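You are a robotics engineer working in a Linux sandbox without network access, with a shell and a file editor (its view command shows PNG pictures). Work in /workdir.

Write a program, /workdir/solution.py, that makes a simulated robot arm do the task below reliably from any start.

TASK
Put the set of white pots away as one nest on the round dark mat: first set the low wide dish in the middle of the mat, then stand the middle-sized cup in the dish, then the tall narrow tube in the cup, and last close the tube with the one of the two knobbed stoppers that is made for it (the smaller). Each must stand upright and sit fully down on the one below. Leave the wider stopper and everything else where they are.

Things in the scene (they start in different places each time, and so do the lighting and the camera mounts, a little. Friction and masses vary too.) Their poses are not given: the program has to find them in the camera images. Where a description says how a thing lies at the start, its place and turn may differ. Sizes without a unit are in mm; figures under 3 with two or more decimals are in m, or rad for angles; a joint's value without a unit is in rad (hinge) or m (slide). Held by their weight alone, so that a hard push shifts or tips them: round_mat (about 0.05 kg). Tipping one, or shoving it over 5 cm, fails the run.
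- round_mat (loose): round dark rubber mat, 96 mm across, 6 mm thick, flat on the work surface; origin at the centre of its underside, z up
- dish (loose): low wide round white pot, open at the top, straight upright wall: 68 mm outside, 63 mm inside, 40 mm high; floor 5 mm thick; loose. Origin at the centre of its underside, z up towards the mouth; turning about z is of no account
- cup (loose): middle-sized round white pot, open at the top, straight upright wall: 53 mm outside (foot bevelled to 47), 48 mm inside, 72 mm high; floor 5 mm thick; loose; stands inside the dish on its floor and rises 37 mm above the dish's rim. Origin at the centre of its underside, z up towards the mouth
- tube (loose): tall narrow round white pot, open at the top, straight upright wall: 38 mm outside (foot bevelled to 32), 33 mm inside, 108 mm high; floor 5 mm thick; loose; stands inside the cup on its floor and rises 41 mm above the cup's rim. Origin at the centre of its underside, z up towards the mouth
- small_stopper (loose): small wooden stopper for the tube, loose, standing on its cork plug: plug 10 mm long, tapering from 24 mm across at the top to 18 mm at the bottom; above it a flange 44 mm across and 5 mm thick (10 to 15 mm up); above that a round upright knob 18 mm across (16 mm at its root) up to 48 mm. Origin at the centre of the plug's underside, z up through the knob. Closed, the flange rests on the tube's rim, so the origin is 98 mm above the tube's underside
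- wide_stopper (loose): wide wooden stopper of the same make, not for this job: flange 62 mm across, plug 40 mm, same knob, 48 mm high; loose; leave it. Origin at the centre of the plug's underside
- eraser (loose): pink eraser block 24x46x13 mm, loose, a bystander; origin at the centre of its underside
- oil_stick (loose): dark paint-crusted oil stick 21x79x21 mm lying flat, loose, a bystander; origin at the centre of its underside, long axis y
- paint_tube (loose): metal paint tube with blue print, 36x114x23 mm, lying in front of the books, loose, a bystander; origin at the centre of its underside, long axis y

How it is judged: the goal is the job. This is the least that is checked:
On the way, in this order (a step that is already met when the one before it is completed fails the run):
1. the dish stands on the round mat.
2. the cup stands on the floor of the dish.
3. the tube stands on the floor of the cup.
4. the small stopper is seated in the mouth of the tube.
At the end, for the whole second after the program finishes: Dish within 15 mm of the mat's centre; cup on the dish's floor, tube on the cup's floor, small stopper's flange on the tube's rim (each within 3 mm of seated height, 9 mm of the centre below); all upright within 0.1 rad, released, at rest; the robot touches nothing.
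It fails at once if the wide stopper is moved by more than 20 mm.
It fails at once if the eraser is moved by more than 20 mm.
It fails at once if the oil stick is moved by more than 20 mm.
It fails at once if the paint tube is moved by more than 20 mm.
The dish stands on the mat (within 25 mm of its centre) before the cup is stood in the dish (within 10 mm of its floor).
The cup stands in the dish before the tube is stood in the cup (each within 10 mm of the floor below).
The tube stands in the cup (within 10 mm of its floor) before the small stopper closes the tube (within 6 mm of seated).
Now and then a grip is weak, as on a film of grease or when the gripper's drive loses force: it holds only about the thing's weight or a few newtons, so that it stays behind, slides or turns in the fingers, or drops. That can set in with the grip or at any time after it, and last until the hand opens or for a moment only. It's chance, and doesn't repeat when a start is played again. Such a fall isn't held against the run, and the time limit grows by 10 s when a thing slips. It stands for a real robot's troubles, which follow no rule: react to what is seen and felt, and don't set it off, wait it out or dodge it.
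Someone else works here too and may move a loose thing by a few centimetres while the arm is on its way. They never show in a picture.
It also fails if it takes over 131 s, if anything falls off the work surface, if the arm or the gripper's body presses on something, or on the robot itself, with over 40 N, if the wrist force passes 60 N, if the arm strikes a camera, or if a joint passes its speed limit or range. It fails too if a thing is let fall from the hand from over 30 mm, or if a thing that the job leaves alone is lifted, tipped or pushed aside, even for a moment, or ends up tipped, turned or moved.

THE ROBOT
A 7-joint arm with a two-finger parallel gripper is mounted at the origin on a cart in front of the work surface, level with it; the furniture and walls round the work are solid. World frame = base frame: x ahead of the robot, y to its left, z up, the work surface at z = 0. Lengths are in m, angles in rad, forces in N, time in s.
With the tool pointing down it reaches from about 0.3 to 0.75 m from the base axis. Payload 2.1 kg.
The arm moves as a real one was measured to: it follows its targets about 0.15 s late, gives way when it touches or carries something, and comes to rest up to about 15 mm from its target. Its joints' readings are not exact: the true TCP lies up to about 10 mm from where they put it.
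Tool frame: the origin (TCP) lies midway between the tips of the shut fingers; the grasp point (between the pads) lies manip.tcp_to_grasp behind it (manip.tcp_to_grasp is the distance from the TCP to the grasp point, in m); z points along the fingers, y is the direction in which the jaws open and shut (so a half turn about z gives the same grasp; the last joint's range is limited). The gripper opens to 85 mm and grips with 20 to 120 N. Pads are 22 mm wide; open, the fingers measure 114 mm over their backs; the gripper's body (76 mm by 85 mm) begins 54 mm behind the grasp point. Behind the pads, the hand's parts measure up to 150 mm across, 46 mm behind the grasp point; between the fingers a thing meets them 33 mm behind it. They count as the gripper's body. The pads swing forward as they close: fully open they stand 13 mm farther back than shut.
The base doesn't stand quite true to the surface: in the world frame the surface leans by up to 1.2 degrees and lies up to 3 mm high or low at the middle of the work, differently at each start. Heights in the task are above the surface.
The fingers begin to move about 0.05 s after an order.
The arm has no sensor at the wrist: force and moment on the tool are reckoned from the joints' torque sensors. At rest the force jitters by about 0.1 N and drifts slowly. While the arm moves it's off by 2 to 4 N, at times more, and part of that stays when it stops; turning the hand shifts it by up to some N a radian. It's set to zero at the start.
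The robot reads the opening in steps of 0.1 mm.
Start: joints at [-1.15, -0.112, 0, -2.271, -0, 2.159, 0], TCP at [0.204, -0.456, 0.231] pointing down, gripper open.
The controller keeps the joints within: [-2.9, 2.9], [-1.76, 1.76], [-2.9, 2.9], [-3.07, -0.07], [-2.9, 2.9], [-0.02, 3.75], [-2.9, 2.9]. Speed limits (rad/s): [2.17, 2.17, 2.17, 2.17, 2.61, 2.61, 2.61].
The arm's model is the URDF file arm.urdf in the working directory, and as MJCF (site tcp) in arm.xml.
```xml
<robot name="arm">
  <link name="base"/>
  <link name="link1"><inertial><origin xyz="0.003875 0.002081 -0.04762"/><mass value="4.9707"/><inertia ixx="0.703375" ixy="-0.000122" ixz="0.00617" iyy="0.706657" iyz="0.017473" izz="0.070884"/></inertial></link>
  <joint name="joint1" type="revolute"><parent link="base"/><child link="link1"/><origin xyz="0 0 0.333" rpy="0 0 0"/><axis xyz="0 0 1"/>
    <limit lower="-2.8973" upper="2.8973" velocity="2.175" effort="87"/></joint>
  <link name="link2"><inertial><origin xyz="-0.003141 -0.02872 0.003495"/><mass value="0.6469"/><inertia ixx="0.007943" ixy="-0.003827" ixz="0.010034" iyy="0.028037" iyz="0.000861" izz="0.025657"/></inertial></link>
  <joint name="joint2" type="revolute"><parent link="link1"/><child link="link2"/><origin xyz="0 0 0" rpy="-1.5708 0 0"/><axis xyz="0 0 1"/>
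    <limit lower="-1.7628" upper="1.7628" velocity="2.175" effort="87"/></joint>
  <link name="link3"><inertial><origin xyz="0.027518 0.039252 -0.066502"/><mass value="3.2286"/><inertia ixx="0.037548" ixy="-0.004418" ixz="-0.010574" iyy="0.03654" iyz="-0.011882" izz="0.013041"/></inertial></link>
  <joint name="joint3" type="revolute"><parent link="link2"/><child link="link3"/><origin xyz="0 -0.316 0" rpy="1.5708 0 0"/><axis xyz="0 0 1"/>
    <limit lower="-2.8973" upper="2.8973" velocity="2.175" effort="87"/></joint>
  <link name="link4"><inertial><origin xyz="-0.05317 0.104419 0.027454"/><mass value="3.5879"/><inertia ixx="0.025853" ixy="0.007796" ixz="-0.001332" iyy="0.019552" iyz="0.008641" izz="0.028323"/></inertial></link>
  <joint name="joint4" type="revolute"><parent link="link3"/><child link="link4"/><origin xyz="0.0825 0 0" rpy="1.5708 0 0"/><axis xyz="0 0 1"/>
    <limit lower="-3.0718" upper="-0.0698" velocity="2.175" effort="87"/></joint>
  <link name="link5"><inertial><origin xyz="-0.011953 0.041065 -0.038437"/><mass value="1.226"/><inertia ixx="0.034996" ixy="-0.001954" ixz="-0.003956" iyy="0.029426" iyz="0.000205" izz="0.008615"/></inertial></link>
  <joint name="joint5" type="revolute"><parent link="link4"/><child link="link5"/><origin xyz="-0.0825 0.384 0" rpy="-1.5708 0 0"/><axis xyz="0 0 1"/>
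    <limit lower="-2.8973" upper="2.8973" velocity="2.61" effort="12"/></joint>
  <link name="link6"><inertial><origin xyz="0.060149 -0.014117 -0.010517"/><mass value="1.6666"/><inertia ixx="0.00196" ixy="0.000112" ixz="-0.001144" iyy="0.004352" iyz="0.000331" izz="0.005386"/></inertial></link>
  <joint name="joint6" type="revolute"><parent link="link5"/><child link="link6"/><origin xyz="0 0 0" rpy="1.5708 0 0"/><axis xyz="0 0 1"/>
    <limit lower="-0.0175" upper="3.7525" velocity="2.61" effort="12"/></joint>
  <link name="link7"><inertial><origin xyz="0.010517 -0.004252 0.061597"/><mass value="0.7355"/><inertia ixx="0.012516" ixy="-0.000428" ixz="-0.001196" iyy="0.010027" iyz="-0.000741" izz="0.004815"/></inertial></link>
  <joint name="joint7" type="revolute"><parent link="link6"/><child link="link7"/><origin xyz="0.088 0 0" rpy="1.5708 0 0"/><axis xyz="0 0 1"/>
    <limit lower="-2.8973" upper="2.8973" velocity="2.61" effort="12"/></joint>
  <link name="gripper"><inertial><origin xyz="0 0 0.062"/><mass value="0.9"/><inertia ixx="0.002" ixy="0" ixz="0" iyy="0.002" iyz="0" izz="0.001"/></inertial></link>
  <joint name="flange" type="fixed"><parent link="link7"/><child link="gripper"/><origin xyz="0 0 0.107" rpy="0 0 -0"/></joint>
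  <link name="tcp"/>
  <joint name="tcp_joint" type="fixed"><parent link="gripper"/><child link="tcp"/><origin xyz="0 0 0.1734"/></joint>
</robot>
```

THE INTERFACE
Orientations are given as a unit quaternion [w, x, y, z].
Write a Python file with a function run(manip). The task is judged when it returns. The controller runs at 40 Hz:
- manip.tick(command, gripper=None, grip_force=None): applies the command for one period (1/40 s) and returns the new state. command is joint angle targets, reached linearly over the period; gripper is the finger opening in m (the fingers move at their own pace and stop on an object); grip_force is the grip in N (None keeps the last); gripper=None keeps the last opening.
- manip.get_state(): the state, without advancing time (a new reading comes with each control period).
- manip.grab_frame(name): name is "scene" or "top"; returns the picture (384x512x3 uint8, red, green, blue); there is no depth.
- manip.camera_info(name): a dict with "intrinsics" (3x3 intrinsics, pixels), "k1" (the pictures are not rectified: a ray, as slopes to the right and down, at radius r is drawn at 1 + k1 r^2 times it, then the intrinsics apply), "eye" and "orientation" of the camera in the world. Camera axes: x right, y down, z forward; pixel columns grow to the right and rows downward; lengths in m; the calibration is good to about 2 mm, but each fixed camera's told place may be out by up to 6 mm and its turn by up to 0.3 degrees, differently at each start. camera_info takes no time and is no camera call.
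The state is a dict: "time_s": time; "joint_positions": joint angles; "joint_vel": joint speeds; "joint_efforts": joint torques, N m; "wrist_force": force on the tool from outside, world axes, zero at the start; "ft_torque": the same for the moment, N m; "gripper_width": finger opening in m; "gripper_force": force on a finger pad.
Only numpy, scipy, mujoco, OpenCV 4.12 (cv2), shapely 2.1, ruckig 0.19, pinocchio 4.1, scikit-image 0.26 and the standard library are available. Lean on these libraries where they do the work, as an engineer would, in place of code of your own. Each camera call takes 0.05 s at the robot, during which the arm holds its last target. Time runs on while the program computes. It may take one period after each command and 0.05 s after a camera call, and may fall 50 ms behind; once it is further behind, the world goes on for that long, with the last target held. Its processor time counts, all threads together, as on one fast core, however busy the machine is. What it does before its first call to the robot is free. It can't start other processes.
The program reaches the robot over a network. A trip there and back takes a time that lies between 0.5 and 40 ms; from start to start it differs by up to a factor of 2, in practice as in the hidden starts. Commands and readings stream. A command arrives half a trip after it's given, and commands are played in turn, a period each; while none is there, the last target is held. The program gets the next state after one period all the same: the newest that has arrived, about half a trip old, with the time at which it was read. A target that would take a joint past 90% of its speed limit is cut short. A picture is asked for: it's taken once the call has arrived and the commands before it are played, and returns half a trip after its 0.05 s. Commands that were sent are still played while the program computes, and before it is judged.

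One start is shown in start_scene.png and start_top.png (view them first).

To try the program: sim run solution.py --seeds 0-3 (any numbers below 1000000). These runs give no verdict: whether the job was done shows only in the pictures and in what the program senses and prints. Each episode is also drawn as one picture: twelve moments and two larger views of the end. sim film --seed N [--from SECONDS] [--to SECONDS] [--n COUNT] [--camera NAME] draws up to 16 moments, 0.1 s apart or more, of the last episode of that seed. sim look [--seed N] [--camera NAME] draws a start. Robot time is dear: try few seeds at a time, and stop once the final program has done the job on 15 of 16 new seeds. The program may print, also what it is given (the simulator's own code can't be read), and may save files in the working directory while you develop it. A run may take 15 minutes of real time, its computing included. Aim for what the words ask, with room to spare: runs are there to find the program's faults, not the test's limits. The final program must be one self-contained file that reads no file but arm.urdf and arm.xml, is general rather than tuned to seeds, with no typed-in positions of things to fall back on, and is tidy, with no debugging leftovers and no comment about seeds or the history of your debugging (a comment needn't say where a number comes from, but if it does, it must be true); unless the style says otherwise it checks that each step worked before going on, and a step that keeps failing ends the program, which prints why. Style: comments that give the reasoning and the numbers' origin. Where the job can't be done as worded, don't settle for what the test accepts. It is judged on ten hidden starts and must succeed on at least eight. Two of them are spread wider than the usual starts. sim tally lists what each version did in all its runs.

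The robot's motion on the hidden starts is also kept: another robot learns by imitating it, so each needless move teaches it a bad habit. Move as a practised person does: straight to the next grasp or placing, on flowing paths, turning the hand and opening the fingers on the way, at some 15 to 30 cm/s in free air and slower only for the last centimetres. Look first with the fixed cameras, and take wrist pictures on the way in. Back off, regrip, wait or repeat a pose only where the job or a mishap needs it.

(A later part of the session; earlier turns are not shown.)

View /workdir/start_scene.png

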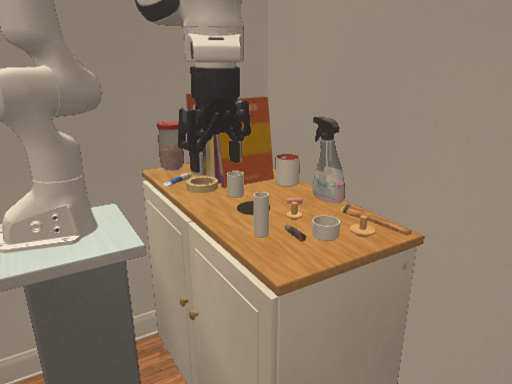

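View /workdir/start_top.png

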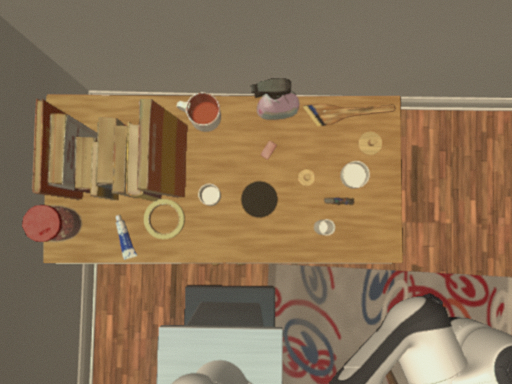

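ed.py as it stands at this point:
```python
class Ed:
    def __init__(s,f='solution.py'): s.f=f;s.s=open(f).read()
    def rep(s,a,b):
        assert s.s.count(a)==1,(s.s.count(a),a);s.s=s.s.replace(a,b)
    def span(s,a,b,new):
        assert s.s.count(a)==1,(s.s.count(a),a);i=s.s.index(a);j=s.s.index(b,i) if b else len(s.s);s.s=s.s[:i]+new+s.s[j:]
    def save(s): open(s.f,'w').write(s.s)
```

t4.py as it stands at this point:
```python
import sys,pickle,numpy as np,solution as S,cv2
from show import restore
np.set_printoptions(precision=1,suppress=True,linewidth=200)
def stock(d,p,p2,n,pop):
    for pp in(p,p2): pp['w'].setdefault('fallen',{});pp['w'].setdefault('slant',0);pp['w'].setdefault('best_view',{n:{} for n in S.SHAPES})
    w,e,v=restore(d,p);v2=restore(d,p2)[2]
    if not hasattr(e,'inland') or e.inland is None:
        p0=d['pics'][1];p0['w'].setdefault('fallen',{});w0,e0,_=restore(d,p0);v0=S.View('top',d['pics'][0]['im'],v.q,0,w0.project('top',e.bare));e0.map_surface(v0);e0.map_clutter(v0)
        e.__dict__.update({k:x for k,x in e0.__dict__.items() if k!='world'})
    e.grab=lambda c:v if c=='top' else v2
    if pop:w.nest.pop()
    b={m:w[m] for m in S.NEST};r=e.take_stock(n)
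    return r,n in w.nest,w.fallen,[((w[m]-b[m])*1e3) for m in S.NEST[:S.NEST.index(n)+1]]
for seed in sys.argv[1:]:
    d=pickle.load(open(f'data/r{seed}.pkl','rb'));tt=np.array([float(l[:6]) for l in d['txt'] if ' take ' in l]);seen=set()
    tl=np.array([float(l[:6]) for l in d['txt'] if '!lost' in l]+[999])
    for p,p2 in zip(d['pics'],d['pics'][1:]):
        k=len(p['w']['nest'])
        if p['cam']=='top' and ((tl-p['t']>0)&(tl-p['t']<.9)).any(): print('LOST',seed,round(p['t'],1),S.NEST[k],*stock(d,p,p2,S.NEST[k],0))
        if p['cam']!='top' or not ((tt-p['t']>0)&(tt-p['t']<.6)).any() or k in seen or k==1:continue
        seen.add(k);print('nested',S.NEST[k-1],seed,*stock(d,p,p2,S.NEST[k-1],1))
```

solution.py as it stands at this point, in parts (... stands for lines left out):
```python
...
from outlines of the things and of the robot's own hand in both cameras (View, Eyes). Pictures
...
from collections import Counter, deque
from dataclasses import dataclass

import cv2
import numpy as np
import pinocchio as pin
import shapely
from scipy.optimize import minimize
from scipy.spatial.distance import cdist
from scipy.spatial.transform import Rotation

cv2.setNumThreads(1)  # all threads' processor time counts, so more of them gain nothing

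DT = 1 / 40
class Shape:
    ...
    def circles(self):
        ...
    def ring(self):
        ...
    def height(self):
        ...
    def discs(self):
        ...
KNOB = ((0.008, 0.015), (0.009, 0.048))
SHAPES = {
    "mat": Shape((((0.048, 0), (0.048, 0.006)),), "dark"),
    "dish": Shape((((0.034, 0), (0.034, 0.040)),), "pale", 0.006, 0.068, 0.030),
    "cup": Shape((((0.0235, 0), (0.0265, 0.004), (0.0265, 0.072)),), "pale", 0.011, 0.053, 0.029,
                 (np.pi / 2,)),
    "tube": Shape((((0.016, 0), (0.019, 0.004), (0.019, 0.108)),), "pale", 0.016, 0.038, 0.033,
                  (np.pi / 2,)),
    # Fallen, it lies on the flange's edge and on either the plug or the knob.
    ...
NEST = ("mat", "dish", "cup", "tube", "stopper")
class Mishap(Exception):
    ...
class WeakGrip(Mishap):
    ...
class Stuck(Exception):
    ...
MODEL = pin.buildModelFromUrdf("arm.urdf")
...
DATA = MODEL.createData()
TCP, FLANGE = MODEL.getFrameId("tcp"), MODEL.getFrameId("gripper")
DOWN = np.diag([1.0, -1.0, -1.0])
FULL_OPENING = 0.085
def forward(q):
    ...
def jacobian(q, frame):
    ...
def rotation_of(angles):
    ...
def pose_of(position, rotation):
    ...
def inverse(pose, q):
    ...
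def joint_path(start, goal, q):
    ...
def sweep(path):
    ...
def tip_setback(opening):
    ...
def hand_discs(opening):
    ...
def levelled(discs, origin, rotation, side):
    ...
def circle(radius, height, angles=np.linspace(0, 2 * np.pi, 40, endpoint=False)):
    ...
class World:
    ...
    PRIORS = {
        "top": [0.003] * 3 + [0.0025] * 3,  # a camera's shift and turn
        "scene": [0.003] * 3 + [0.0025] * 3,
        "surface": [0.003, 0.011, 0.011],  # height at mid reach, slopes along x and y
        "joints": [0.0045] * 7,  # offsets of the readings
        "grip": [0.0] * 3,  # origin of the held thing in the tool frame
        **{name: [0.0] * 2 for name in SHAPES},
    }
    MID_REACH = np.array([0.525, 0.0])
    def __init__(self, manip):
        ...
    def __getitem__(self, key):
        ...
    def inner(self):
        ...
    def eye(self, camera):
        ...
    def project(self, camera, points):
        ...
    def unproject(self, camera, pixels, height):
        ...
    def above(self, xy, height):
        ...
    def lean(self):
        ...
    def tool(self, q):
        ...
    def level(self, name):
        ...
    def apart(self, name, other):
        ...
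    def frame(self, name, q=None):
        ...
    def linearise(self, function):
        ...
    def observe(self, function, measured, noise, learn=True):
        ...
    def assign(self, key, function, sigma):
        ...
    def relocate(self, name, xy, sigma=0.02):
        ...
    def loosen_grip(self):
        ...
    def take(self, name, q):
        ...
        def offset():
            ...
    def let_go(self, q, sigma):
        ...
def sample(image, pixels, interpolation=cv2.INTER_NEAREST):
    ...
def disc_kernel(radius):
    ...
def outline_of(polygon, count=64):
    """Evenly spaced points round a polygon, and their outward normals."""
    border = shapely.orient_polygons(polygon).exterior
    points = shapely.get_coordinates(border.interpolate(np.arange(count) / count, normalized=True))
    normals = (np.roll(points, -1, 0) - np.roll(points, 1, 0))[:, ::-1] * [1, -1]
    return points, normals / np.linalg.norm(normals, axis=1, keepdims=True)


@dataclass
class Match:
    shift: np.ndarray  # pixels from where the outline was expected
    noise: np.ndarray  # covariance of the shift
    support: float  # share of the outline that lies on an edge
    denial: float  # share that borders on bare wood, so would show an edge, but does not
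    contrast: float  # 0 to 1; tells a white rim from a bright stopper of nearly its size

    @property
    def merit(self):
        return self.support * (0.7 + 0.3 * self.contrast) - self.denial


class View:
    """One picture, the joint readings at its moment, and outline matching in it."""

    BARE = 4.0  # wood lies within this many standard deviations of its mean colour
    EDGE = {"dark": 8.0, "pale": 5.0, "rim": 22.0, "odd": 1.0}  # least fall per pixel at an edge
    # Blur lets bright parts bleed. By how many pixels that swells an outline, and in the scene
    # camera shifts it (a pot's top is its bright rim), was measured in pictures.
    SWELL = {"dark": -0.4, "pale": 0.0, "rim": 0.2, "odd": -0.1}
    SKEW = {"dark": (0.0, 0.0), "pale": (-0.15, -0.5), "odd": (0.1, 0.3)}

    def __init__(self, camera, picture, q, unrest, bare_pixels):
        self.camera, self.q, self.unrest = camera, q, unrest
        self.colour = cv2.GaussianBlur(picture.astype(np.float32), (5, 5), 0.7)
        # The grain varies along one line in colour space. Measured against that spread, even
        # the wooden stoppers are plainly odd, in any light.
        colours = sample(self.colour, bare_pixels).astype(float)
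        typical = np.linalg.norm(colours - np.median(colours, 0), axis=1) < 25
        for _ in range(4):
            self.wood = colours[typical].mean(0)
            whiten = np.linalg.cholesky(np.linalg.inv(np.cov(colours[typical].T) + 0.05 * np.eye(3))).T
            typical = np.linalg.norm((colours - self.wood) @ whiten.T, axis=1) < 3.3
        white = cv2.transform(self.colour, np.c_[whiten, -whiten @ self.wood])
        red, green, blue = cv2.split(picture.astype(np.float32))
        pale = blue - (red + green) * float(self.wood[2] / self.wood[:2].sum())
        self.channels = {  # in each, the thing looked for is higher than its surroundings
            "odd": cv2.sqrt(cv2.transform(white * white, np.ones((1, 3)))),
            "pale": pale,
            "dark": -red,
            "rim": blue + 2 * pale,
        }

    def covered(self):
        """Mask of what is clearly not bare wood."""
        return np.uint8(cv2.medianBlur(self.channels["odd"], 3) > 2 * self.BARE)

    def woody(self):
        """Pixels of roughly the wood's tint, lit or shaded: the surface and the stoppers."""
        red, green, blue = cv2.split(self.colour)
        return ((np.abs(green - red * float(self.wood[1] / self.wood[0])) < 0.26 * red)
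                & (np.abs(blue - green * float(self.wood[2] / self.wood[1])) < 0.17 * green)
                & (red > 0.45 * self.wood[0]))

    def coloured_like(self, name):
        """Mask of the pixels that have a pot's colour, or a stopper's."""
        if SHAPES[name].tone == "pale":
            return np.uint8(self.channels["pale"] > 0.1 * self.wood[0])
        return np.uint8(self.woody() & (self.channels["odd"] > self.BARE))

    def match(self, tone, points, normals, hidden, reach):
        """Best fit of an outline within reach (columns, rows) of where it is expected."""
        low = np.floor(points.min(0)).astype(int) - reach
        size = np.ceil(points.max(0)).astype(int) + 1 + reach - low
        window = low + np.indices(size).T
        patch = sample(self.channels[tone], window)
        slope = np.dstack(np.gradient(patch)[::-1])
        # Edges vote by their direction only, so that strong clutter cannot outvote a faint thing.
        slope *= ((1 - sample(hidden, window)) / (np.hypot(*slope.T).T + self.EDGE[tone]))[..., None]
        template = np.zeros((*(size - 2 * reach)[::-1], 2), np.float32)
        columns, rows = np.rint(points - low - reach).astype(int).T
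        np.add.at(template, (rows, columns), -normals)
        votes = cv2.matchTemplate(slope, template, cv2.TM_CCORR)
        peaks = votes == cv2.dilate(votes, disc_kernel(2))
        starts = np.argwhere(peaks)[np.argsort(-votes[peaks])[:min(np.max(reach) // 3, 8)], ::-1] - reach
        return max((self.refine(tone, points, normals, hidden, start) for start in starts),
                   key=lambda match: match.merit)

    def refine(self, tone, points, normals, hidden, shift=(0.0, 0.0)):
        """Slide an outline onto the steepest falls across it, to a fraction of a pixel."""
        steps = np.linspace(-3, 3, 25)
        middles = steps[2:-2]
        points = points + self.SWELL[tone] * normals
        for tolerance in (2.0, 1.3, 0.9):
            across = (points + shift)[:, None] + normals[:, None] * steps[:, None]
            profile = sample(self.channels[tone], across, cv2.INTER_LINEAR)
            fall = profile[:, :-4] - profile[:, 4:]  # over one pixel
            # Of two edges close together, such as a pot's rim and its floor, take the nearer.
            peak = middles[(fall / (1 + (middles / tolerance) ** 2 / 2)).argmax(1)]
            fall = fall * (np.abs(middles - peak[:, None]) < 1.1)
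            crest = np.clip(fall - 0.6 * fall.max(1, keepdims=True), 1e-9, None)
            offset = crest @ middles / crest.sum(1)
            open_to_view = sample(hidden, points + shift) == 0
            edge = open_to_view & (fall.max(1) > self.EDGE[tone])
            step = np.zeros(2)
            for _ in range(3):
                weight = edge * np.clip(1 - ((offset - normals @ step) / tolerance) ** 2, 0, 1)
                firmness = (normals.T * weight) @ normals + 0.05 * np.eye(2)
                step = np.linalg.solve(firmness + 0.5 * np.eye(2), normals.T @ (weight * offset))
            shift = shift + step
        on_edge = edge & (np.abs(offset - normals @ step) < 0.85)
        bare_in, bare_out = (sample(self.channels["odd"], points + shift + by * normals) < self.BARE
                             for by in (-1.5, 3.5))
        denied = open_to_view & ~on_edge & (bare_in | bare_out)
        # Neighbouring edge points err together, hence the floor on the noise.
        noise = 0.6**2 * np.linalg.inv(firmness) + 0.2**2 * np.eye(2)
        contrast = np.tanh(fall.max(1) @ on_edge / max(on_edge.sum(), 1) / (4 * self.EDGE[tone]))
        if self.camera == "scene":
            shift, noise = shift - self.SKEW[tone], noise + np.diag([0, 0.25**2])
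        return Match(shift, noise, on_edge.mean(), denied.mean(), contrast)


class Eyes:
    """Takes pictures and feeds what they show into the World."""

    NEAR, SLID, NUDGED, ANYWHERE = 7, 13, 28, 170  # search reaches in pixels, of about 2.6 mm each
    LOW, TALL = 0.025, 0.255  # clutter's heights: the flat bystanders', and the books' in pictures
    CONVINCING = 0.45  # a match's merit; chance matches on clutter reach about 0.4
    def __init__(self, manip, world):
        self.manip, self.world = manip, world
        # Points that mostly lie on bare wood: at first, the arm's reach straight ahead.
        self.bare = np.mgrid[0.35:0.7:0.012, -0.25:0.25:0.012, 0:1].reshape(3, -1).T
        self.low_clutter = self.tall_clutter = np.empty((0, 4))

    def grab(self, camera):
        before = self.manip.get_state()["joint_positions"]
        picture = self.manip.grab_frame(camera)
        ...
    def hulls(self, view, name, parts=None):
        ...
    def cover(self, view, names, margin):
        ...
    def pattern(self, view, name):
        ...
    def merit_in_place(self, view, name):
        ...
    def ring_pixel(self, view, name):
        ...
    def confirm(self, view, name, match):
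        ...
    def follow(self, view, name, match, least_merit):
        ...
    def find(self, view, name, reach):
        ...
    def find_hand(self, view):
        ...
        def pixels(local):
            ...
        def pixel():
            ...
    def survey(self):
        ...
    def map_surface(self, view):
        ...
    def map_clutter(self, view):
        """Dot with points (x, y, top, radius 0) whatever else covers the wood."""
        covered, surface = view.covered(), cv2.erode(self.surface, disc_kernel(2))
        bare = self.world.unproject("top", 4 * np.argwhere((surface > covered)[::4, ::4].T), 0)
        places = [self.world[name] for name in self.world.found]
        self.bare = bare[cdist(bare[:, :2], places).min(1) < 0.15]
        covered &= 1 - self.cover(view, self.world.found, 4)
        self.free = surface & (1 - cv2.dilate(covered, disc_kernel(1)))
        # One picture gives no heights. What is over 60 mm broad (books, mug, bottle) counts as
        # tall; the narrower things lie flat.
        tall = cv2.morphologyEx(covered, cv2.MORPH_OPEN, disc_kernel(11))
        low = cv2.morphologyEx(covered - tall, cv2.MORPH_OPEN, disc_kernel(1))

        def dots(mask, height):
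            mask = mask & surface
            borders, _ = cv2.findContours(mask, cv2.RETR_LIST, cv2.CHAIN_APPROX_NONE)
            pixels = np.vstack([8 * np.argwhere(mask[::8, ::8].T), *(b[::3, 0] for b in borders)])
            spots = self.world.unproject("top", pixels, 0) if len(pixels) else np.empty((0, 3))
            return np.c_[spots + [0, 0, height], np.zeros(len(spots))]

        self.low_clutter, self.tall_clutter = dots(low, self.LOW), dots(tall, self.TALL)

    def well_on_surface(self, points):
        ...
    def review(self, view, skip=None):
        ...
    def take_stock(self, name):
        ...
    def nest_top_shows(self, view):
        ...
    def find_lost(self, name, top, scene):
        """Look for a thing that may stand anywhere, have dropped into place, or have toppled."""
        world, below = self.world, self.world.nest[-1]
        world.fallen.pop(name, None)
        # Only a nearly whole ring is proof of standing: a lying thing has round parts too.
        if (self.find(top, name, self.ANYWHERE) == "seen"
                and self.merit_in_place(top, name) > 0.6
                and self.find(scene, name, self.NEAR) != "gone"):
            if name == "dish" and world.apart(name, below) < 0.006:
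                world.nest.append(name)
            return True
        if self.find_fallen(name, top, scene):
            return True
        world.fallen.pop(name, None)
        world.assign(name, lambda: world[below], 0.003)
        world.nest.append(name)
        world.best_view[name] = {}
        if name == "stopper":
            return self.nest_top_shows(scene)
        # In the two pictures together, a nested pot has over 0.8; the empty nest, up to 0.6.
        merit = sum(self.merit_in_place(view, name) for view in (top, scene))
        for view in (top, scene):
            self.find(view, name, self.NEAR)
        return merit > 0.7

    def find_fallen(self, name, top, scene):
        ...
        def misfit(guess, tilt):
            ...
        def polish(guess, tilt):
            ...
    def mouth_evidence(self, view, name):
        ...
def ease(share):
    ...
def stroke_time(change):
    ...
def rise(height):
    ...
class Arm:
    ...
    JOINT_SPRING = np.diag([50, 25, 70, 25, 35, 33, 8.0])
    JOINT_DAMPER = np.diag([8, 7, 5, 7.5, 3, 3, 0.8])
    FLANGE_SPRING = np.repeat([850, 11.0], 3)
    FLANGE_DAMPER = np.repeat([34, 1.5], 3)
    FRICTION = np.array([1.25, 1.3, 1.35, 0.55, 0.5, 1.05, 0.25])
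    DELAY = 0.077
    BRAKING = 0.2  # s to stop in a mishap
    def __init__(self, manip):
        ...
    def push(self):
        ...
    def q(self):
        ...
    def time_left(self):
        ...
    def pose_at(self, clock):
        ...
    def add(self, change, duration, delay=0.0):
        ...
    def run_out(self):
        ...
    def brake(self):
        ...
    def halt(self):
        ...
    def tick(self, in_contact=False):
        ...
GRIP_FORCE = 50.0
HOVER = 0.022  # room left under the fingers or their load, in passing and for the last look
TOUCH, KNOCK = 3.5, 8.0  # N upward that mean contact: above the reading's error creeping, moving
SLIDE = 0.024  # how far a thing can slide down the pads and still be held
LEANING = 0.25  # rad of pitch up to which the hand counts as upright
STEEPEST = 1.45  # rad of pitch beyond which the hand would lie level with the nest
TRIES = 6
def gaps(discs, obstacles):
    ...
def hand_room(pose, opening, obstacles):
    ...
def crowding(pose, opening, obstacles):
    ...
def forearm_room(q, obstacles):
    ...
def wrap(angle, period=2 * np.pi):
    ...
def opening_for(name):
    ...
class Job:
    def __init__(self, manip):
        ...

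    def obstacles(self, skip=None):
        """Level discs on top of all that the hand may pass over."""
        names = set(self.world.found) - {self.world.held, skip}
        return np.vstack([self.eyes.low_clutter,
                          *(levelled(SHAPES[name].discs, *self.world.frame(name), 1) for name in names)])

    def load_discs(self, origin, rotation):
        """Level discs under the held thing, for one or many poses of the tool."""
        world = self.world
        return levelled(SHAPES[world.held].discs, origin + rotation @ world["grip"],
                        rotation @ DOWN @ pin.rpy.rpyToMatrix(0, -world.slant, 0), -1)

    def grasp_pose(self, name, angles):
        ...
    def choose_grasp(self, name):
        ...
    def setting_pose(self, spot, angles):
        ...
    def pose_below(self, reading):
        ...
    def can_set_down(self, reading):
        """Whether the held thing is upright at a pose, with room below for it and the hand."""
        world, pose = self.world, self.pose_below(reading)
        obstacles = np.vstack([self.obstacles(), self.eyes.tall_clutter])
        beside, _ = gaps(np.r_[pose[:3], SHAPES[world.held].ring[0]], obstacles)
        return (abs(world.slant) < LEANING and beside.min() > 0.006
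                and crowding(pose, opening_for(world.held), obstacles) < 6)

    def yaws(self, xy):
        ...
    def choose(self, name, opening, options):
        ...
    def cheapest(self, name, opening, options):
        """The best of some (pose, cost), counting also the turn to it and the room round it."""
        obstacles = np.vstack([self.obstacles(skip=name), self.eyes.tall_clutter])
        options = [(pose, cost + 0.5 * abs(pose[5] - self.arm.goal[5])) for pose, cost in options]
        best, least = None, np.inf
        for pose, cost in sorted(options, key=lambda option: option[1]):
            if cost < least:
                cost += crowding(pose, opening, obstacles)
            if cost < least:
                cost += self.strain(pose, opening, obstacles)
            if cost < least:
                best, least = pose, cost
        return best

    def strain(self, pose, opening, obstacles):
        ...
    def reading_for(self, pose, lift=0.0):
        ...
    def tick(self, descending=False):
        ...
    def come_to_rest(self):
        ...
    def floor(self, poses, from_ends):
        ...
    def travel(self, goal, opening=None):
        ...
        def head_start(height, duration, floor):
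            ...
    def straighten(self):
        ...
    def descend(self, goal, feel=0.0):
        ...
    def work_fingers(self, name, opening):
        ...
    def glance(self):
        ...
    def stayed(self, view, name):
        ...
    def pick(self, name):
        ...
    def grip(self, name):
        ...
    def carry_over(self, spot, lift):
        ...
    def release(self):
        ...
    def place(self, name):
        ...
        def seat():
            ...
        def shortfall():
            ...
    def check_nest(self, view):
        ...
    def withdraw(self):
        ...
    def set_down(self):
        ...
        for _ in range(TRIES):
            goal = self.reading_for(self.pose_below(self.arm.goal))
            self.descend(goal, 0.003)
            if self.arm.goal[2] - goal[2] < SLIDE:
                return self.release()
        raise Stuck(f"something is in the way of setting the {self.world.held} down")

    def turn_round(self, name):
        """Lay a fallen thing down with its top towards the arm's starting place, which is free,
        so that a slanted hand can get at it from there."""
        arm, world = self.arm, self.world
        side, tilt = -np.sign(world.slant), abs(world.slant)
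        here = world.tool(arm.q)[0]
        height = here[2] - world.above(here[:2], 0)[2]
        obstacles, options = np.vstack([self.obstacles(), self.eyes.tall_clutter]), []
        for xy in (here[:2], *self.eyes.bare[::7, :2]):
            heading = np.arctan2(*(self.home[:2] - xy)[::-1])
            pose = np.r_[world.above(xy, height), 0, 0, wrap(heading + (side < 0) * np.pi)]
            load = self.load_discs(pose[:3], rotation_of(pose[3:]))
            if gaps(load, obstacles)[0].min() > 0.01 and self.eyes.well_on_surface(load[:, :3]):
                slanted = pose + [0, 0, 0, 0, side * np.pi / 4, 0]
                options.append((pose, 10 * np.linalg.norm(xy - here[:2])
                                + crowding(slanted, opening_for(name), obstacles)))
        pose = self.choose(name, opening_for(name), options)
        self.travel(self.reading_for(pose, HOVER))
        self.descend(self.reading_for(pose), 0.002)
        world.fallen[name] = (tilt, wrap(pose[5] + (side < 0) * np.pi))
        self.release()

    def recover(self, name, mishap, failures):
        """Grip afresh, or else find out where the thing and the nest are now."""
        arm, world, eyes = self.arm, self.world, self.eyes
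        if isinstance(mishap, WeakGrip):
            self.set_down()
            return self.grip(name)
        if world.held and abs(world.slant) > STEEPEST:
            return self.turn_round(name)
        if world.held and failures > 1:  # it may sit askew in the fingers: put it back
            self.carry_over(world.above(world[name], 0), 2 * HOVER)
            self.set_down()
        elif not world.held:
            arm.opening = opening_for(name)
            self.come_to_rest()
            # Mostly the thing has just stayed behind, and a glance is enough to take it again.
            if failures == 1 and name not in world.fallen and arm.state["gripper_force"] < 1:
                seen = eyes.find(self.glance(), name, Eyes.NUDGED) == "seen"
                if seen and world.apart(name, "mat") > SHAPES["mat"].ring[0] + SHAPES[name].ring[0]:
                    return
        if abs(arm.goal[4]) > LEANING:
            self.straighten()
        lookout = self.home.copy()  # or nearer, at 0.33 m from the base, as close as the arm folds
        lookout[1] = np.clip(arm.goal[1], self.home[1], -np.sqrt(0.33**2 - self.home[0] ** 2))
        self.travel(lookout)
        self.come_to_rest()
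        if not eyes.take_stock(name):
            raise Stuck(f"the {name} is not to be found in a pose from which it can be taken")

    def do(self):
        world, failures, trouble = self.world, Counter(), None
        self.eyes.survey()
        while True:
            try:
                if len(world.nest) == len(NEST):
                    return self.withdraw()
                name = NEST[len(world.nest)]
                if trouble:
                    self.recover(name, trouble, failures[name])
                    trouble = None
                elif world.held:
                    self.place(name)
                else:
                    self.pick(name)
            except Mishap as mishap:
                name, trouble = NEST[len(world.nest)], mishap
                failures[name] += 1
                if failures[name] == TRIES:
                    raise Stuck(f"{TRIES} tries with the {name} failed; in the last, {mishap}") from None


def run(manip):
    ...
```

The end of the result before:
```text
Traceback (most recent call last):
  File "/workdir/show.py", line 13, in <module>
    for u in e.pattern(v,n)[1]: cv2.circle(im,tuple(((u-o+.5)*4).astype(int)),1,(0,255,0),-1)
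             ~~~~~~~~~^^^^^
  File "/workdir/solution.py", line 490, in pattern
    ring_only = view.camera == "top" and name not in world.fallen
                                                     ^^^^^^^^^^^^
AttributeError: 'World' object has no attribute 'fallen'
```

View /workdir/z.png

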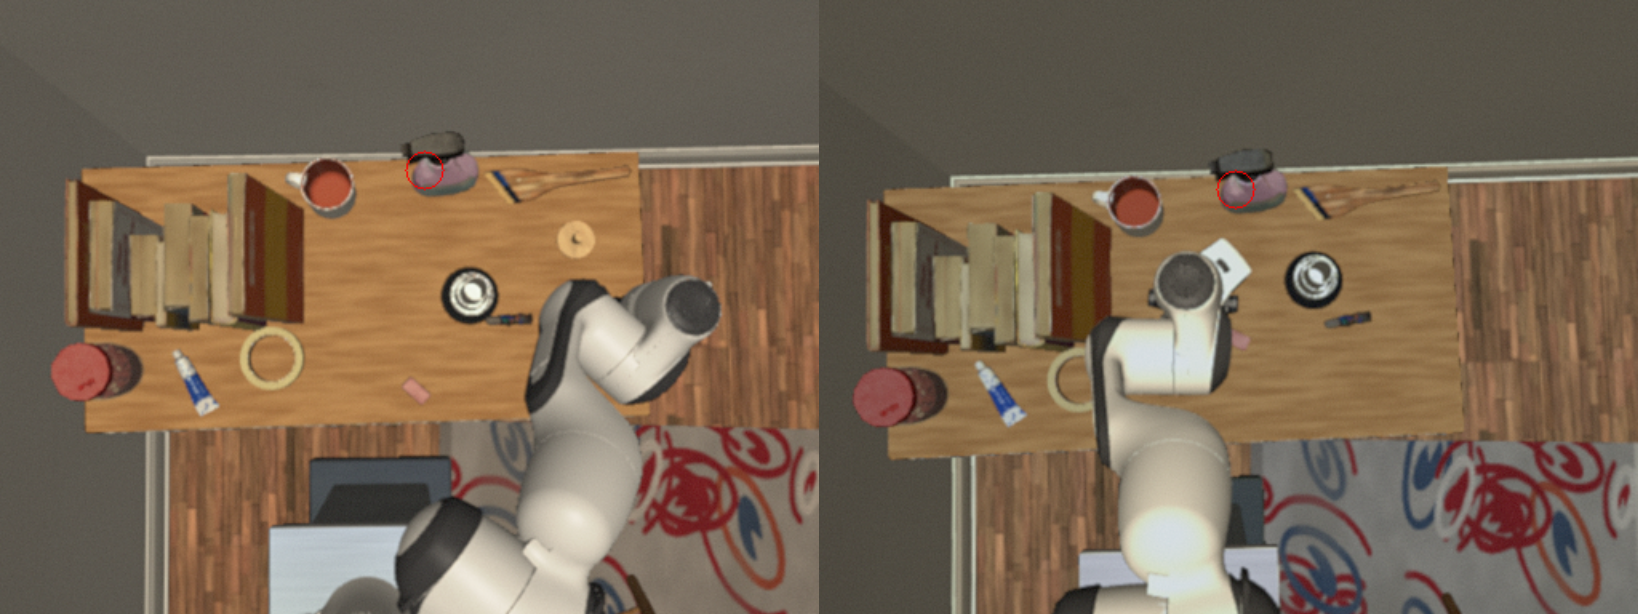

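```bash
cd /workdir && cat offline.py; python offline.py | tail -12; python - <<'E'
from ed import Ed
e=Ed()
e.rep('''        low = cv2.morphologyEx(covered - tall, cv2.MORPH_OPEN, disc_kernel(1))
''','''        low = cv2.morphologyEx(covered - tall, cv2.MORPH_OPEN, disc_kernel(1))
        self.barred |= tall  # the bottle's shoulder would pass for the rim of a lost tube
''')
e.rep('''            fall = profile[:, :-4] - profile[:, 4:]  # over one pixel
''','''            if tone == "odd" and self.camera == "top":  # a faint edge: pool neighbours on the ring
                profile = uniform_filter1d(profile, 5, axis=0, mode="wrap")
            fall = profile[:, :-4] - profile[:, 4:]  # over one pixel
''')
e.rep("from scipy.optimize","from scipy.ndimage import uniform_filter1d\nfrom scipy.optimize")
e.save()
E
python offline.py | tail -12
```

```text
import sys,time,pickle,cv2,numpy as np,solution as S
np.set_printoptions(precision=2,suppress=True,linewidth=200)
class Fake:
    def __init__(s,seed):
        s.d=pickle.load(open(f'data/s{seed if seed<14 else 0}.pkl','rb'))
        if seed>=14: s.d['top']=cv2.imread(f'looks/top_{seed}.png')[...,::-1]
    def camera_info(s,c): return s.d['info'][c]
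    def get_state(s): return s.d['state']
    def grab_frame(s,c): return s.d[c]
last=[];om=S.View.match
def m(s,*a):
    r=om(s,*a);last.append(r);return r
S.View.match=m
of=S.Eyes.find;out=[]
def f(s,v,n,r):
    x=of(s,v,n,r)
    if 1: out.append((v.camera,f"{n[:4]} {x[0]} {last[-1].support:.2f}/{last[-1].denial:.2f}"+(f" {last[-1].shift.round(1)}" if v.camera=='scene' else '')))
    if x=='seen':st.setdefault((v.camera,n),[]).append((last[-1].merit,last[-1].support,last[-1].denial,*last[-1].shift))
    if x=='seen' and 'stop' in n:
        m=cv2.erode(s.cover(v,[n],0),S.disc_kernel(1))>0;c=v.colour[m];w=v.wood
        tint.setdefault(v.camera,[]).append(np.percentile(np.c_[c[:,1]/c[:,0]-w[1]/w[0],c[:,2]/c[:,1]-w[2]/w[1],c[:,0]/w[0]],[3,97],axis=0))
    if x=='seen' and n=='cup':
        m=cv2.erode(s.cover(v,[n],0),S.disc_kernel(2))>0;c=v.colour[m];w=v.wood
        tint.setdefault(v.camera+'cup',[]).append(np.percentile(np.c_[c[:,1]/c[:,0]-w[1]/w[0],c[:,2]/c[:,1]-w[2]/w[1],c[:,0]/w[0]],[20,80],axis=0))
    return x
tint={}
st={}
S.Eyes.find=f
ims=[]
for seed in range(80):
    out.clear();F=Fake(seed);j=S.Job(F);t=time.process_time()
    try:j.eyes.survey()
    except S.Stuck as e: print('STUCK',e)
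    if len(j.world.found)<6 or min(float(o.split()[2][:4]) for c,o in out if c=='top')<.8: print(seed,f'{time.process_time()-t:.2f}',*[o for c,o in out if c=='top'],sep=' | ')
    if seed<14: print('     ',*[o for c,o in out if c=='scene'],j.world['surface']*1e3,sep=' | ')
    im=cv2.resize(F.d['top'],None,fx=1,fy=1)
    for D,c in((j.eyes.low_clutter,(0,255,0)),(j.eyes.tall_clutter,(255,0,255))):
        for u in j.world.project('top',D[:,:3]): cv2.circle(im,tuple(np.rint(u).astype(int)),1,c,-1)
    for n in j.world.found: cv2.putText(im,n[0],tuple(j.world.project('top',j.world.frame(n)[0]).astype(int)+[-5,4]),0,.6,(255,0,0),2)
    ims.append(im[80:290,140:450])
cv2.imwrite('z.png',np.vstack([np.hstack(ims[i*6:i*6+6]) for i in range(8)])[...,::-1])
for k,v in st.items():print(k,len(v),np.mean(v,0),np.min(v,0)[:4],np.max(v,0)[:5])
for k,v in tint.items():print(k,np.min(v,(0,1)),np.max(v,(0,1)))
('top', 'stopper') 80 [  0.91   0.99   0.01  45.18 -34.35] [  0.52   0.8    0.   -51.67] [  0.99   1.     0.2  140.93  25.23]
('top', 'wide stopper') 80 [  0.91   0.98   0.02  44.18 -34.06] [  0.55   0.8    0.   -42.77] [  0.99   1.     0.2  128.23  30.28]
('scene', 'mat') 16 [ 0.9   0.91  0.01 -0.9  -0.17] [ 0.56  0.64  0.   -4.48] [1.   1.   0.08 2.55 2.05]
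('scene', 'dish') 20 [ 0.8   0.83  0.01 -0.3   0.07] [ 0.57  0.58  0.   -4.54] [0.99 1.   0.11 1.57 1.73]
('scene', 'cup') 15 [0.88 0.9  0.   0.27 0.13] [ 0.69  0.7   0.   -0.49] [0.99 1.   0.02 5.68 1.25]
('scene', 'tube') 14 [ 0.77  0.8   0.01  0.2  -0.37] [ 0.55  0.58  0.   -0.49] [0.97 1.   0.09 4.08 0.55]
('scene', 'wide stopper') 13 [ 0.85  0.85  0.   -0.24 -0.47] [ 0.61  0.61  0.   -3.28] [0.97 1.   0.02 0.61 0.76]
('scene', 'stopper') 8 [ 0.79  0.8   0.01 -0.14  0.08] [ 0.53  0.53  0.   -0.63] [1.   1.   0.03 0.17 1.05]
topcup [0.11 0.16 0.55] [0.29 0.43 1.49]
top [-0.    0.01  0.64] [0.13 0.11 1.39]
scenecup [0.1  0.2  0.59] [0.23 0.35 1.03]
scene [-0.07 -0.04  0.54] [0.23 0.32 1.28]
('top', 'stopper') 80 [  0.92   0.99   0.    45.18 -34.35] [  0.54   0.81   0.   -51.67] [  0.99   1.     0.19 140.91  25.26]
('top', 'wide stopper') 80 [  0.93   0.99   0.    44.18 -34.07] [  0.48   0.77   0.   -42.78] [  0.99   1.     0.23 128.23  30.25]
('scene', 'mat') 16 [ 0.9   0.91  0.01 -0.9  -0.17] [ 0.56  0.64  0.   -4.48] [1.   1.   0.08 2.55 2.05]
('scene', 'dish') 20 [ 0.8   0.83  0.01 -0.3   0.07] [ 0.57  0.58  0.   -4.54] [0.99 1.   0.11 1.57 1.73]
('scene', 'cup') 15 [0.88 0.9  0.   0.27 0.13] [ 0.69  0.7   0.   -0.5 ] [0.99 1.   0.02 5.68 1.25]
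('scene', 'tube') 14 [ 0.77  0.8   0.01  0.2  -0.37] [ 0.55  0.58  0.   -0.49] [0.97 1.   0.09 4.08 0.55]
('scene', 'wide stopper') 13 [ 0.85  0.85  0.   -0.24 -0.48] [ 0.61  0.61  0.   -3.27] [0.97 1.   0.02 0.55 0.76]
('scene', 'stopper') 8 [ 0.79  0.8   0.01 -0.14  0.09] [ 0.53  0.53  0.   -0.65] [1.   1.   0.05 0.16 1.04]
topcup [0.11 0.16 0.55] [0.29 0.43 1.49]
top [-0.    0.01  0.64] [0.13 0.11 1.39]
scenecup [0.1  0.2  0.59] [0.23 0.35 1.03]
scene [-0.07 -0.04  0.54] [0.23 0.32 1.28]
```

```bash
cd /workdir && cat > t5.py <<'E'
import sys,time,pickle,cv2,numpy as np,solution as S
class Fake:
    def __init__(s,seed):
        s.d=pickle.load(open(f'data/s{seed if seed<14 else 0}.pkl','rb'))
        if seed>=14: s.d['top']=cv2.imread(f'looks/top_{seed}.png')[...,::-1]
    def camera_info(s,c): return s.d['info'][c]
    def get_state(s): return s.d['state']
    def grab_frame(s,c): return s.d[c]
S.Eyes.review=lambda *a:None
R=[]
for seed in range(80):
    F=Fake(seed);j=S.Job(F);e=j.eyes;v=e.grab('top');e.survey()
    for n in('stopper','wide stopper'):
        m=v.refine(*e.pattern(v,n));o=e.ring_pixel(v,n).astype(int)-20;K=6
        a=cv2.resize(F.d['top'][o[1]:o[1]+40,o[0]:o[0]+40],None,fx=K,fy=K,interpolation=0)
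        b=cv2.resize(np.uint8(np.clip(v.channels['odd'][o[1]:o[1]+40,o[0]:o[0]+40]*16,0,255)),None,fx=K,fy=K,interpolation=0);b=np.dstack([b]*3)
        for u in e.pattern(v,n)[1][::2]: cv2.circle(b,tuple(((u-o+.5)*K).astype(int)),1,(255,0,0),-1)
        R.append((m.merit,seed,n,m.support,m.denial,m.contrast,np.vstack([a,b])))
R.sort(key=lambda r:r[0]);[print(r[:6]) for r in R[:8]]
cv2.imwrite('z.png',np.hstack([r[6] for r in R[:7]])[...,::-1])
E
python t5.py | sed 's/np.float64//g'
```

View /workdir/z.png

```text
((0.5737015781321864), 47, 'stopper', (0.828125), (0.171875), (0.6677296226704359))
((0.6388757756083444), 7, 'wide stopper', (0.875), (0.125), (0.5766696213651215))
((0.7795002199684704), 75, 'stopper', (0.828125), (0.0), (0.8042776149674279))
((0.7929696669590115), 38, 'stopper', (0.953125), (0.046875), (0.6038283434632098))
((0.8048553332895034), 21, 'wide stopper', (0.875), (0.0), (0.732782222055251))
((0.8272208206896651), 26, 'stopper', (0.96875), (0.03125), (0.6205447593622884))
((0.8305457021290941), 7, 'stopper', (0.96875), (0.03125), (0.6319852116269906))
((0.8321126897342155), 67, 'stopper', (0.953125), (0.046875), (0.7407219750267645))
```

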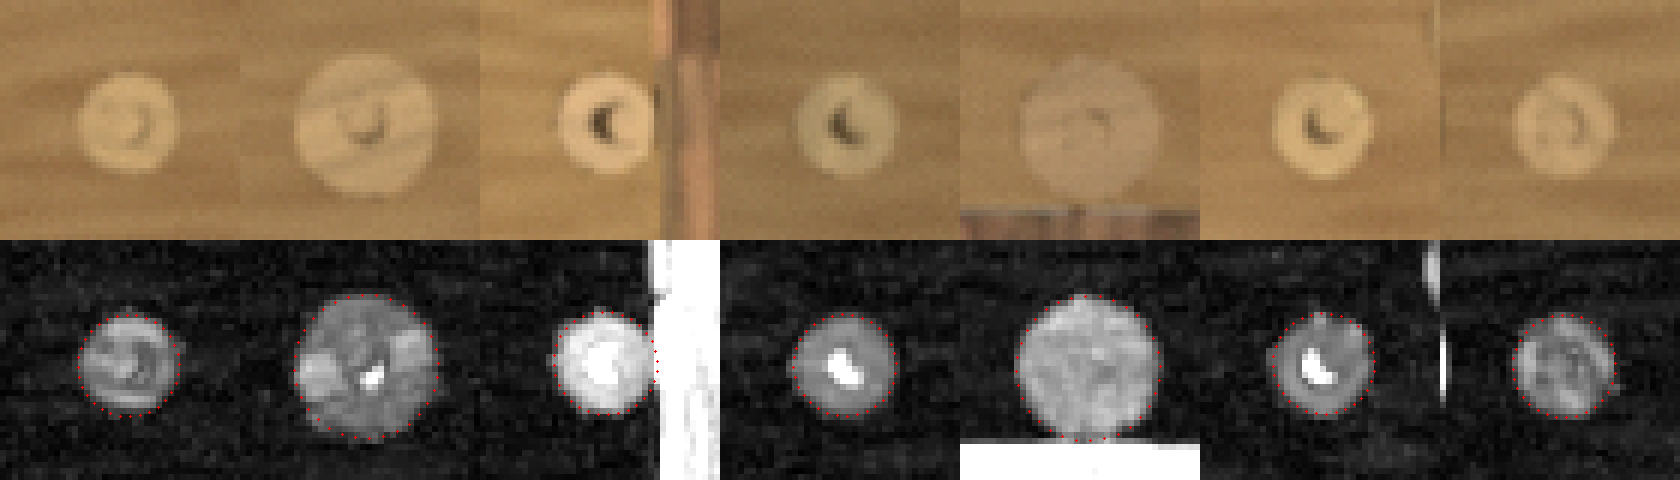

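```bash
cd /workdir && python - <<'E'
from ed import Ed
e=Ed()
if 'uniform_filter1d' in e.s:
    e.rep('''            if tone == "odd" and self.camera == "top":  # a faint edge: pool neighbours on the ring
                profile = uniform_filter1d(profile, 5, axis=0, mode="wrap")
''','')
    e.rep("from scipy.ndimage import uniform_filter1d\n","")
e.rep('''        on_edge = edge & (np.abs(offset - normals @ step) < 0.85)
''','''        # From above a stopper differs from the wood mostly in hue, which is drawn less sharply.
        slack = 1.2 if tone == "odd" and self.camera == "top" else 0.85
        on_edge = edge & (np.abs(offset - normals @ step) < slack)
''')
e.save()
E
python t5.py | sed 's/np.float64//g'; python offline.py | grep -v '^  ' | head -20
```

```text
((0.729528734286831), 47, 'stopper', (0.90625), (0.09375), (0.6948183330090338))
((0.7367673949579647), 7, 'wide stopper', (0.921875), (0.078125), (0.6131702416559177))
((0.7987896904007185), 46, 'wide stopper', (0.953125), (0.046875), (0.6241825238057914))
((0.8075809617788479), 26, 'stopper', (0.953125), (0.046875), (0.6549279537620911))
((0.809216085654209), 7, 'stopper', (0.953125), (0.046875), (0.6606464197742828))
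((0.8274114336073795), 75, 'stopper', (0.875), (0.0), (0.8187102232662077))
((0.8480434115545799), 13, 'stopper', (0.984375), (0.015625), (0.5912581132006939))
((0.8532684122403239), 21, 'wide stopper', (0.921875), (0.0), (0.7519309821119057))
('top', 'mat') 80 [  0.98   1.     0.    39.76 -37.4 ] [  0.94   0.98   0.   -35.56] [  0.99   1.     0.   118.31  11.49]
('top', 'dish') 80 [  0.95   1.     0.    41.13 -34.  ] [  0.73   0.89   0.   -43.08] [  0.98   1.     0.11 129.37  20.08]
('top', 'cup') 80 [  0.95   1.     0.    35.3  -37.34] [  0.91   0.97   0.   -53.41] [  0.98   1.     0.03 138.54  25.18]
('top', 'tube') 80 [  0.95   1.     0.    43.27 -34.51] [  0.86   0.95   0.   -55.59] [  0.98   1.     0.03 143.27  32.  ]
('top', 'stopper') 80 [  0.93   0.99   0.    45.18 -34.35] [  0.67   0.88   0.   -51.67] [  0.99   1.     0.12 140.93  25.23]
('top', 'wide stopper') 80 [  0.93   1.     0.    44.18 -34.06] [  0.77   0.94   0.   -42.77] [  0.99   1.     0.06 128.23  30.28]
('scene', 'mat') 16 [ 0.9   0.91  0.01 -0.9  -0.17] [ 0.56  0.64  0.   -4.48] [1.   1.   0.08 2.55 2.05]
('scene', 'dish') 20 [ 0.8   0.83  0.01 -0.3   0.07] [ 0.57  0.58  0.   -4.54] [0.99 1.   0.11 1.57 1.73]
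('scene', 'cup') 15 [0.88 0.9  0.   0.27 0.13] [ 0.69  0.7   0.   -0.49] [0.99 1.   0.02 5.68 1.25]
('scene', 'tube') 14 [ 0.77  0.8   0.01  0.2  -0.37] [ 0.55  0.58  0.   -0.49] [0.97 1.   0.09 4.08 0.55]
('scene', 'wide stopper') 13 [ 0.85  0.85  0.   -0.24 -0.47] [ 0.61  0.61  0.   -3.28] [0.97 1.   0.02 0.61 0.76]
('scene', 'stopper') 8 [ 0.79  0.8   0.01 -0.14  0.08] [ 0.53  0.53  0.   -0.63] [1.   1.   0.03 0.17 1.05]
topcup [0.11 0.16 0.55] [0.29 0.43 1.49]
top [-0.    0.01  0.64] [0.13 0.11 1.39]
scenecup [0.1  0.2  0.59] [0.23 0.35 1.03]
scene [-0.07 -0.04  0.54] [0.23 0.32 1.28]
```

```bash
cd /workdir && grep -n armature arm.xml | head -8; python - <<'E'
from ed import Ed
e=Ed()
e.span('''        # Only a nearly whole ring is proof of standing''','''        if self.find_fallen(name, top, scene):''','''        # A lying thing has round parts too, which reach a merit of 0.6 from above.
        if (self.find(top, name, self.ANYWHERE) == "seen"
                and self.merit_in_place(top, name) + self.merit_in_place(scene, name) / 2 > 0.72
                and self.find(scene, name, self.NEAR) != "gone"):
            if name == "dish" and world.apart(name, below) < 0.006:
                world.nest.append(name)
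            return True
''')
e.rep('''            self.carry_over(world.above(world[name], 0), 2 * HOVER)
            self.set_down()
''','''            self.put_back(name)
''')
e.rep('''    def turn_round(self, name):''','''    def put_back(self, name):
        """Stand the held thing on the free spot nearest to where it was taken from."""
        world, obstacles = self.world, self.surroundings()
        spots = np.vstack([world[name], self.eyes.bare[:, :2]])
        room = (cdist(spots, obstacles[:, :2]) - obstacles[:, 3]).min(1)
        spots = spots[room > SHAPES[name].ring[0] + 0.008]
        self.carry_over(world.above(spots[cdist(spots, [world[name]]).argmin()], 0), 2 * HOVER)
        self.set_down()

    def turn_round(self, name):''')
e.rep('''    def load_discs(self, origin, rotation):''','''    def surroundings(self, skip=None):
        """The obstacles and the tall clutter, which the hand can only keep away from."""
        return np.vstack([self.obstacles(skip), self.eyes.tall_clutter])

    def load_discs(self, origin, rotation):''')
e.rep("obstacles = np.vstack([self.obstacles(), self.eyes.tall_clutter])\n        beside","obstacles = self.surroundings()\n        beside")
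e.rep("np.vstack([self.obstacles(skip=name), self.eyes.tall_clutter])","self.surroundings(skip=name)")
e.rep("np.vstack([self.obstacles(), self.eyes.tall_clutter]), []","self.surroundings(), []")
e.rep("CONVINCING = 0.45  # a match's merit; chance matches on clutter reach about 0.4","CONVINCING = 0.45  # a match's merit: about half of what a thing in plain view gets")
e.rep('''        self.low_clutter = self.tall_clutter = np.empty((0, 4))
''','''        self.low_clutter = self.tall_clutter = np.empty((0, 4))
        # Masks in the top picture, drawn by the survey: the surface, its part far from the edge,
        # its part free of clutter, and where nothing is to be looked for.
        self.surface = self.inland = self.free = self.barred = None
''')
e.rep('''                if failures[name] == TRIES:
                    raise Stuck(f"{TRIES} tries with the {name} failed; in the last, {mishap}") from None
''','''                print(f"Trouble with the {name} at {self.arm.state['time_s']:.1f} s: {mishap}.")
                if failures[name] == TRIES:
                    raise Stuck(f"{TRIES} tries with the {name} failed: {mishap}") from None
''')
e.save()
E
cat >> t4.py <<'E'
E
python - <<'E'
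import re
s=open('/workdir/t4.py').read()
s=s.replace("def stock(","om=S.Eyes.merit_in_place;MM=[]\ndef mip(s,v,n):\n    r=om(s,v,n);MM.append(round(float(r),2));return r\nS.Eyes.merit_in_place=mip\ndef stock(",1).replace("r=e.take_stock(n)","MM.clear();r=e.take_stock(n)").replace("return r,n in w.nest,w.fallen,[((w[m]-b[m])*1e3) for m in S.NEST[:S.NEST.index(n)+1]]","return r,n in w.nest,list(w.fallen),MM,(w[n]-b[n])*1e3")
open('/workdir/t4.py','w').write(s)
E
python t4.py f7 f9 f12 1 3 4 5 6 9 10 11 12 40 | sort | grep -v 'nested dish'; awk 'length>100{print FILENAME":"FNR": "$0}' solution.py
```

```text
5:      <joint name="joint1" axis="0 0 1" range="-2.8973 2.8973" armature="0.178"/>
8:        <joint name="joint2" axis="0 0 1" range="-1.7628 1.7628" armature="0.224"/>
11:          <joint name="joint3" axis="0 0 1" range="-2.8973 2.8973" armature="0.163"/>
14:            <joint name="joint4" axis="0 0 1" range="-3.0718 -0.0698" armature="0.0147"/>
17:              <joint name="joint5" axis="0 0 1" range="-2.8973 2.8973" armature="0.0793"/>
20:                <joint name="joint6" axis="0 0 1" range="-0.0175 3.7525" armature="0.0414"/>
23:                  <joint name="joint7" axis="0 0 1" range="-2.8973 2.8973" armature="0.0268"/>
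LOST 12 25.3 stopper True False ['stopper'] [0.47, -0.11] [ 28.  -34.3]
LOST 5 19.4 tube True False [] [0.97, 0.81] [ 9.5 21.2]
LOST 6 17.5 tube True False [] [0.95, 0.77] [-18.5 -15.7]
LOST 9 24.6 stopper True False ['stopper'] [] [24.7 35.8]
LOST f12 23.9 stopper True False ['stopper'] [] [ 50.5 -70.1]
LOST f7 17.7 tube True False ['tube'] [0.55, -0.45] [-29.  -11.9]
LOST f7 24.1 tube True False ['tube'] [0.61, -0.34] [ 1.8 -0.8]
LOST f7 45.3 tube True False [] [0.95, 0.63] [-0.   0.1]
LOST f9 24.6 stopper True False ['stopper'] [] [24.7 35.8]
nested cup 1 False True [] [0.38, 0.31] [-0.3 -2.3]
nested cup 10 True True [] [0.65, 0.29] [1.5 0.9]
nested cup 11 True True [] [0.66, 0.4] [-0.3 -0.4]
nested cup 12 True True [] [0.77, 0.33] [1.2 0.3]
nested cup 3 True True [] [0.58, 0.32] [ 0.7 -2.5]
nested cup 4 True True [] [0.63, 0.36] [ 0.6 -0.4]
nested cup 40 True True [] [0.75, 0.32] [1.  0.2]
nested cup 5 True True [] [0.65, 0.26] [-0.1 -0.8]
nested cup 6 True True [] [0.66, 0.3] [ 0.  -0.7]
nested cup 9 True True [] [0.75, 0.3] [0.5 0.3]
nested cup f12 True True [] [0.69, 0.34] [1.1 0.1]
nested cup f7 True True [] [0.81, 0.25] [0.8 0.5]
nested cup f9 True True [] [0.75, 0.3] [0.5 0.3]
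nested tube 1 True True [] [0.7, 0.36] [ 1.2 -1.8]
nested tube 10 True True [] [0.62, 0.29] [ 1.8 -0.5]
nested tube 11 True True [] [0.47, -1.0, 0.65, 0.35] [0.3 0.6]
nested tube 12 True True [] [0.58, 0.1, 0.7, 0.21] [3.6 0.4]
nested tube 3 True True [] [0.62, 0.21] [ 2.1 -1.5]
nested tube 4 True True [] [0.59, 0.24] [ 0.3 -1.1]
nested tube 40 True True [] [0.76, 0.35] [0.3 0.2]
nested tube 5 True True [] [0.51, -0.72, 0.71, 0.35] [ 0.3 -0.2]
nested tube 6 True True [] [0.62, 0.13] [ 1.6 -0.6]
nested tube 9 True True [] [0.8, 0.19] [1.6 0.1]
nested tube f12 True True [] [0.69, 0.21] [0.9 1.7]
nested tube f9 True True [] [0.8, 0.19] [1.6 0.1]
solution.py:221:         rays = np.c_[slopes, np.ones(len(slopes))] @ (pin.exp3(self[camera][3:]) @ self.axes[camera]).T
solution.py:222:         return eye + rays * ((self.above(eye[:2], height) - eye) @ normal / (rays @ normal))[:, None]
solution.py:369:             whiten = np.linalg.cholesky(np.linalg.inv(np.cov(colours[typical].T) + 0.05 * np.eye(3))).T
solution.py:406:         slope *= ((1 - sample(hidden, window)) / (np.hypot(*slope.T).T + self.EDGE[tone]))[..., None]
solution.py:412:         starts = np.argwhere(peaks)[np.argsort(-votes[peaks])[:min(np.max(reach) // 3, 8)], ::-1] - reach
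solution.py:505:             posts = world.project(view.camera, self.low_clutter[:, None, :3] - [[0, 0, 0], [0, 0, self.LOW]])
solution.py:607:             world.x[world.index[name]] = world.eye("top")[:2]  # search out from the picture's middle
solution.py:713:         votes = {}  # per pixel: 1 for the thing's colour, -1 for another, 0 where others may hide it
solution.py:718:         patches = cv2.morphologyEx(np.uint8(votes[top] > 0) & self.free, cv2.MORPH_OPEN, disc_kernel(2))
solution.py:722:         middle = world.unproject("top", middles[1 + sizes[1:, cv2.CC_STAT_AREA].argmax()], shape.ring[0])
solution.py:746:         if shape.tone == "pale" and self.mouth_evidence(top, name) + self.mouth_evidence(scene, name) < 0:
solution.py:757:         face = np.vstack([circle(share * shape.ring[0], shape.height * (side > 0)) for share in (0.3, 0.6)])
solution.py:762:         return side * area * (np.percentile(sample(brightness, pixels, cv2.INTER_LINEAR), 85) / lit - 0.8)
solution.py:869:         self.state = self.manip.tick(q + lead + 0.25 * self.error + self.trim, self.opening, GRIP_FORCE)
solution.py:901:     clutter is mapped as upright though it may lean away, so only a deep overlap rules a pose out."""
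solution.py:937:                           *(levelled(SHAPES[name].discs, *self.world.frame(name), 1) for name in names)])
solution.py:952:         (origin, rotation), tool = world.frame(name), world.lean() @ pin.rpy.rpyToMatrix(*angles) @ DOWN
solution.py:959:         point[2] = max(point[2], world.above(point[:2], 0.003)[2] + np.abs(tool[2]) @ [0.011, 0, 0.010])
solution.py:979:         return np.r_[spot - self.world.lean() @ pin.rpy.rpyToMatrix(*angles) @ DOWN @ self.world["grip"], angles]
solution.py:1040:             if min(min(hand_room(step, opening, self.eyes.tall_clutter).min(), forearm_room(q, obstacles))
solution.py:1041:                    for step, q in on_the_way) < 0.01 or hand_room(pose, opening, obstacles).min() < 0.003:
solution.py:1108:                         if np.all(height + (top - height) * ease((times + lead) / duration) >= needed))
```

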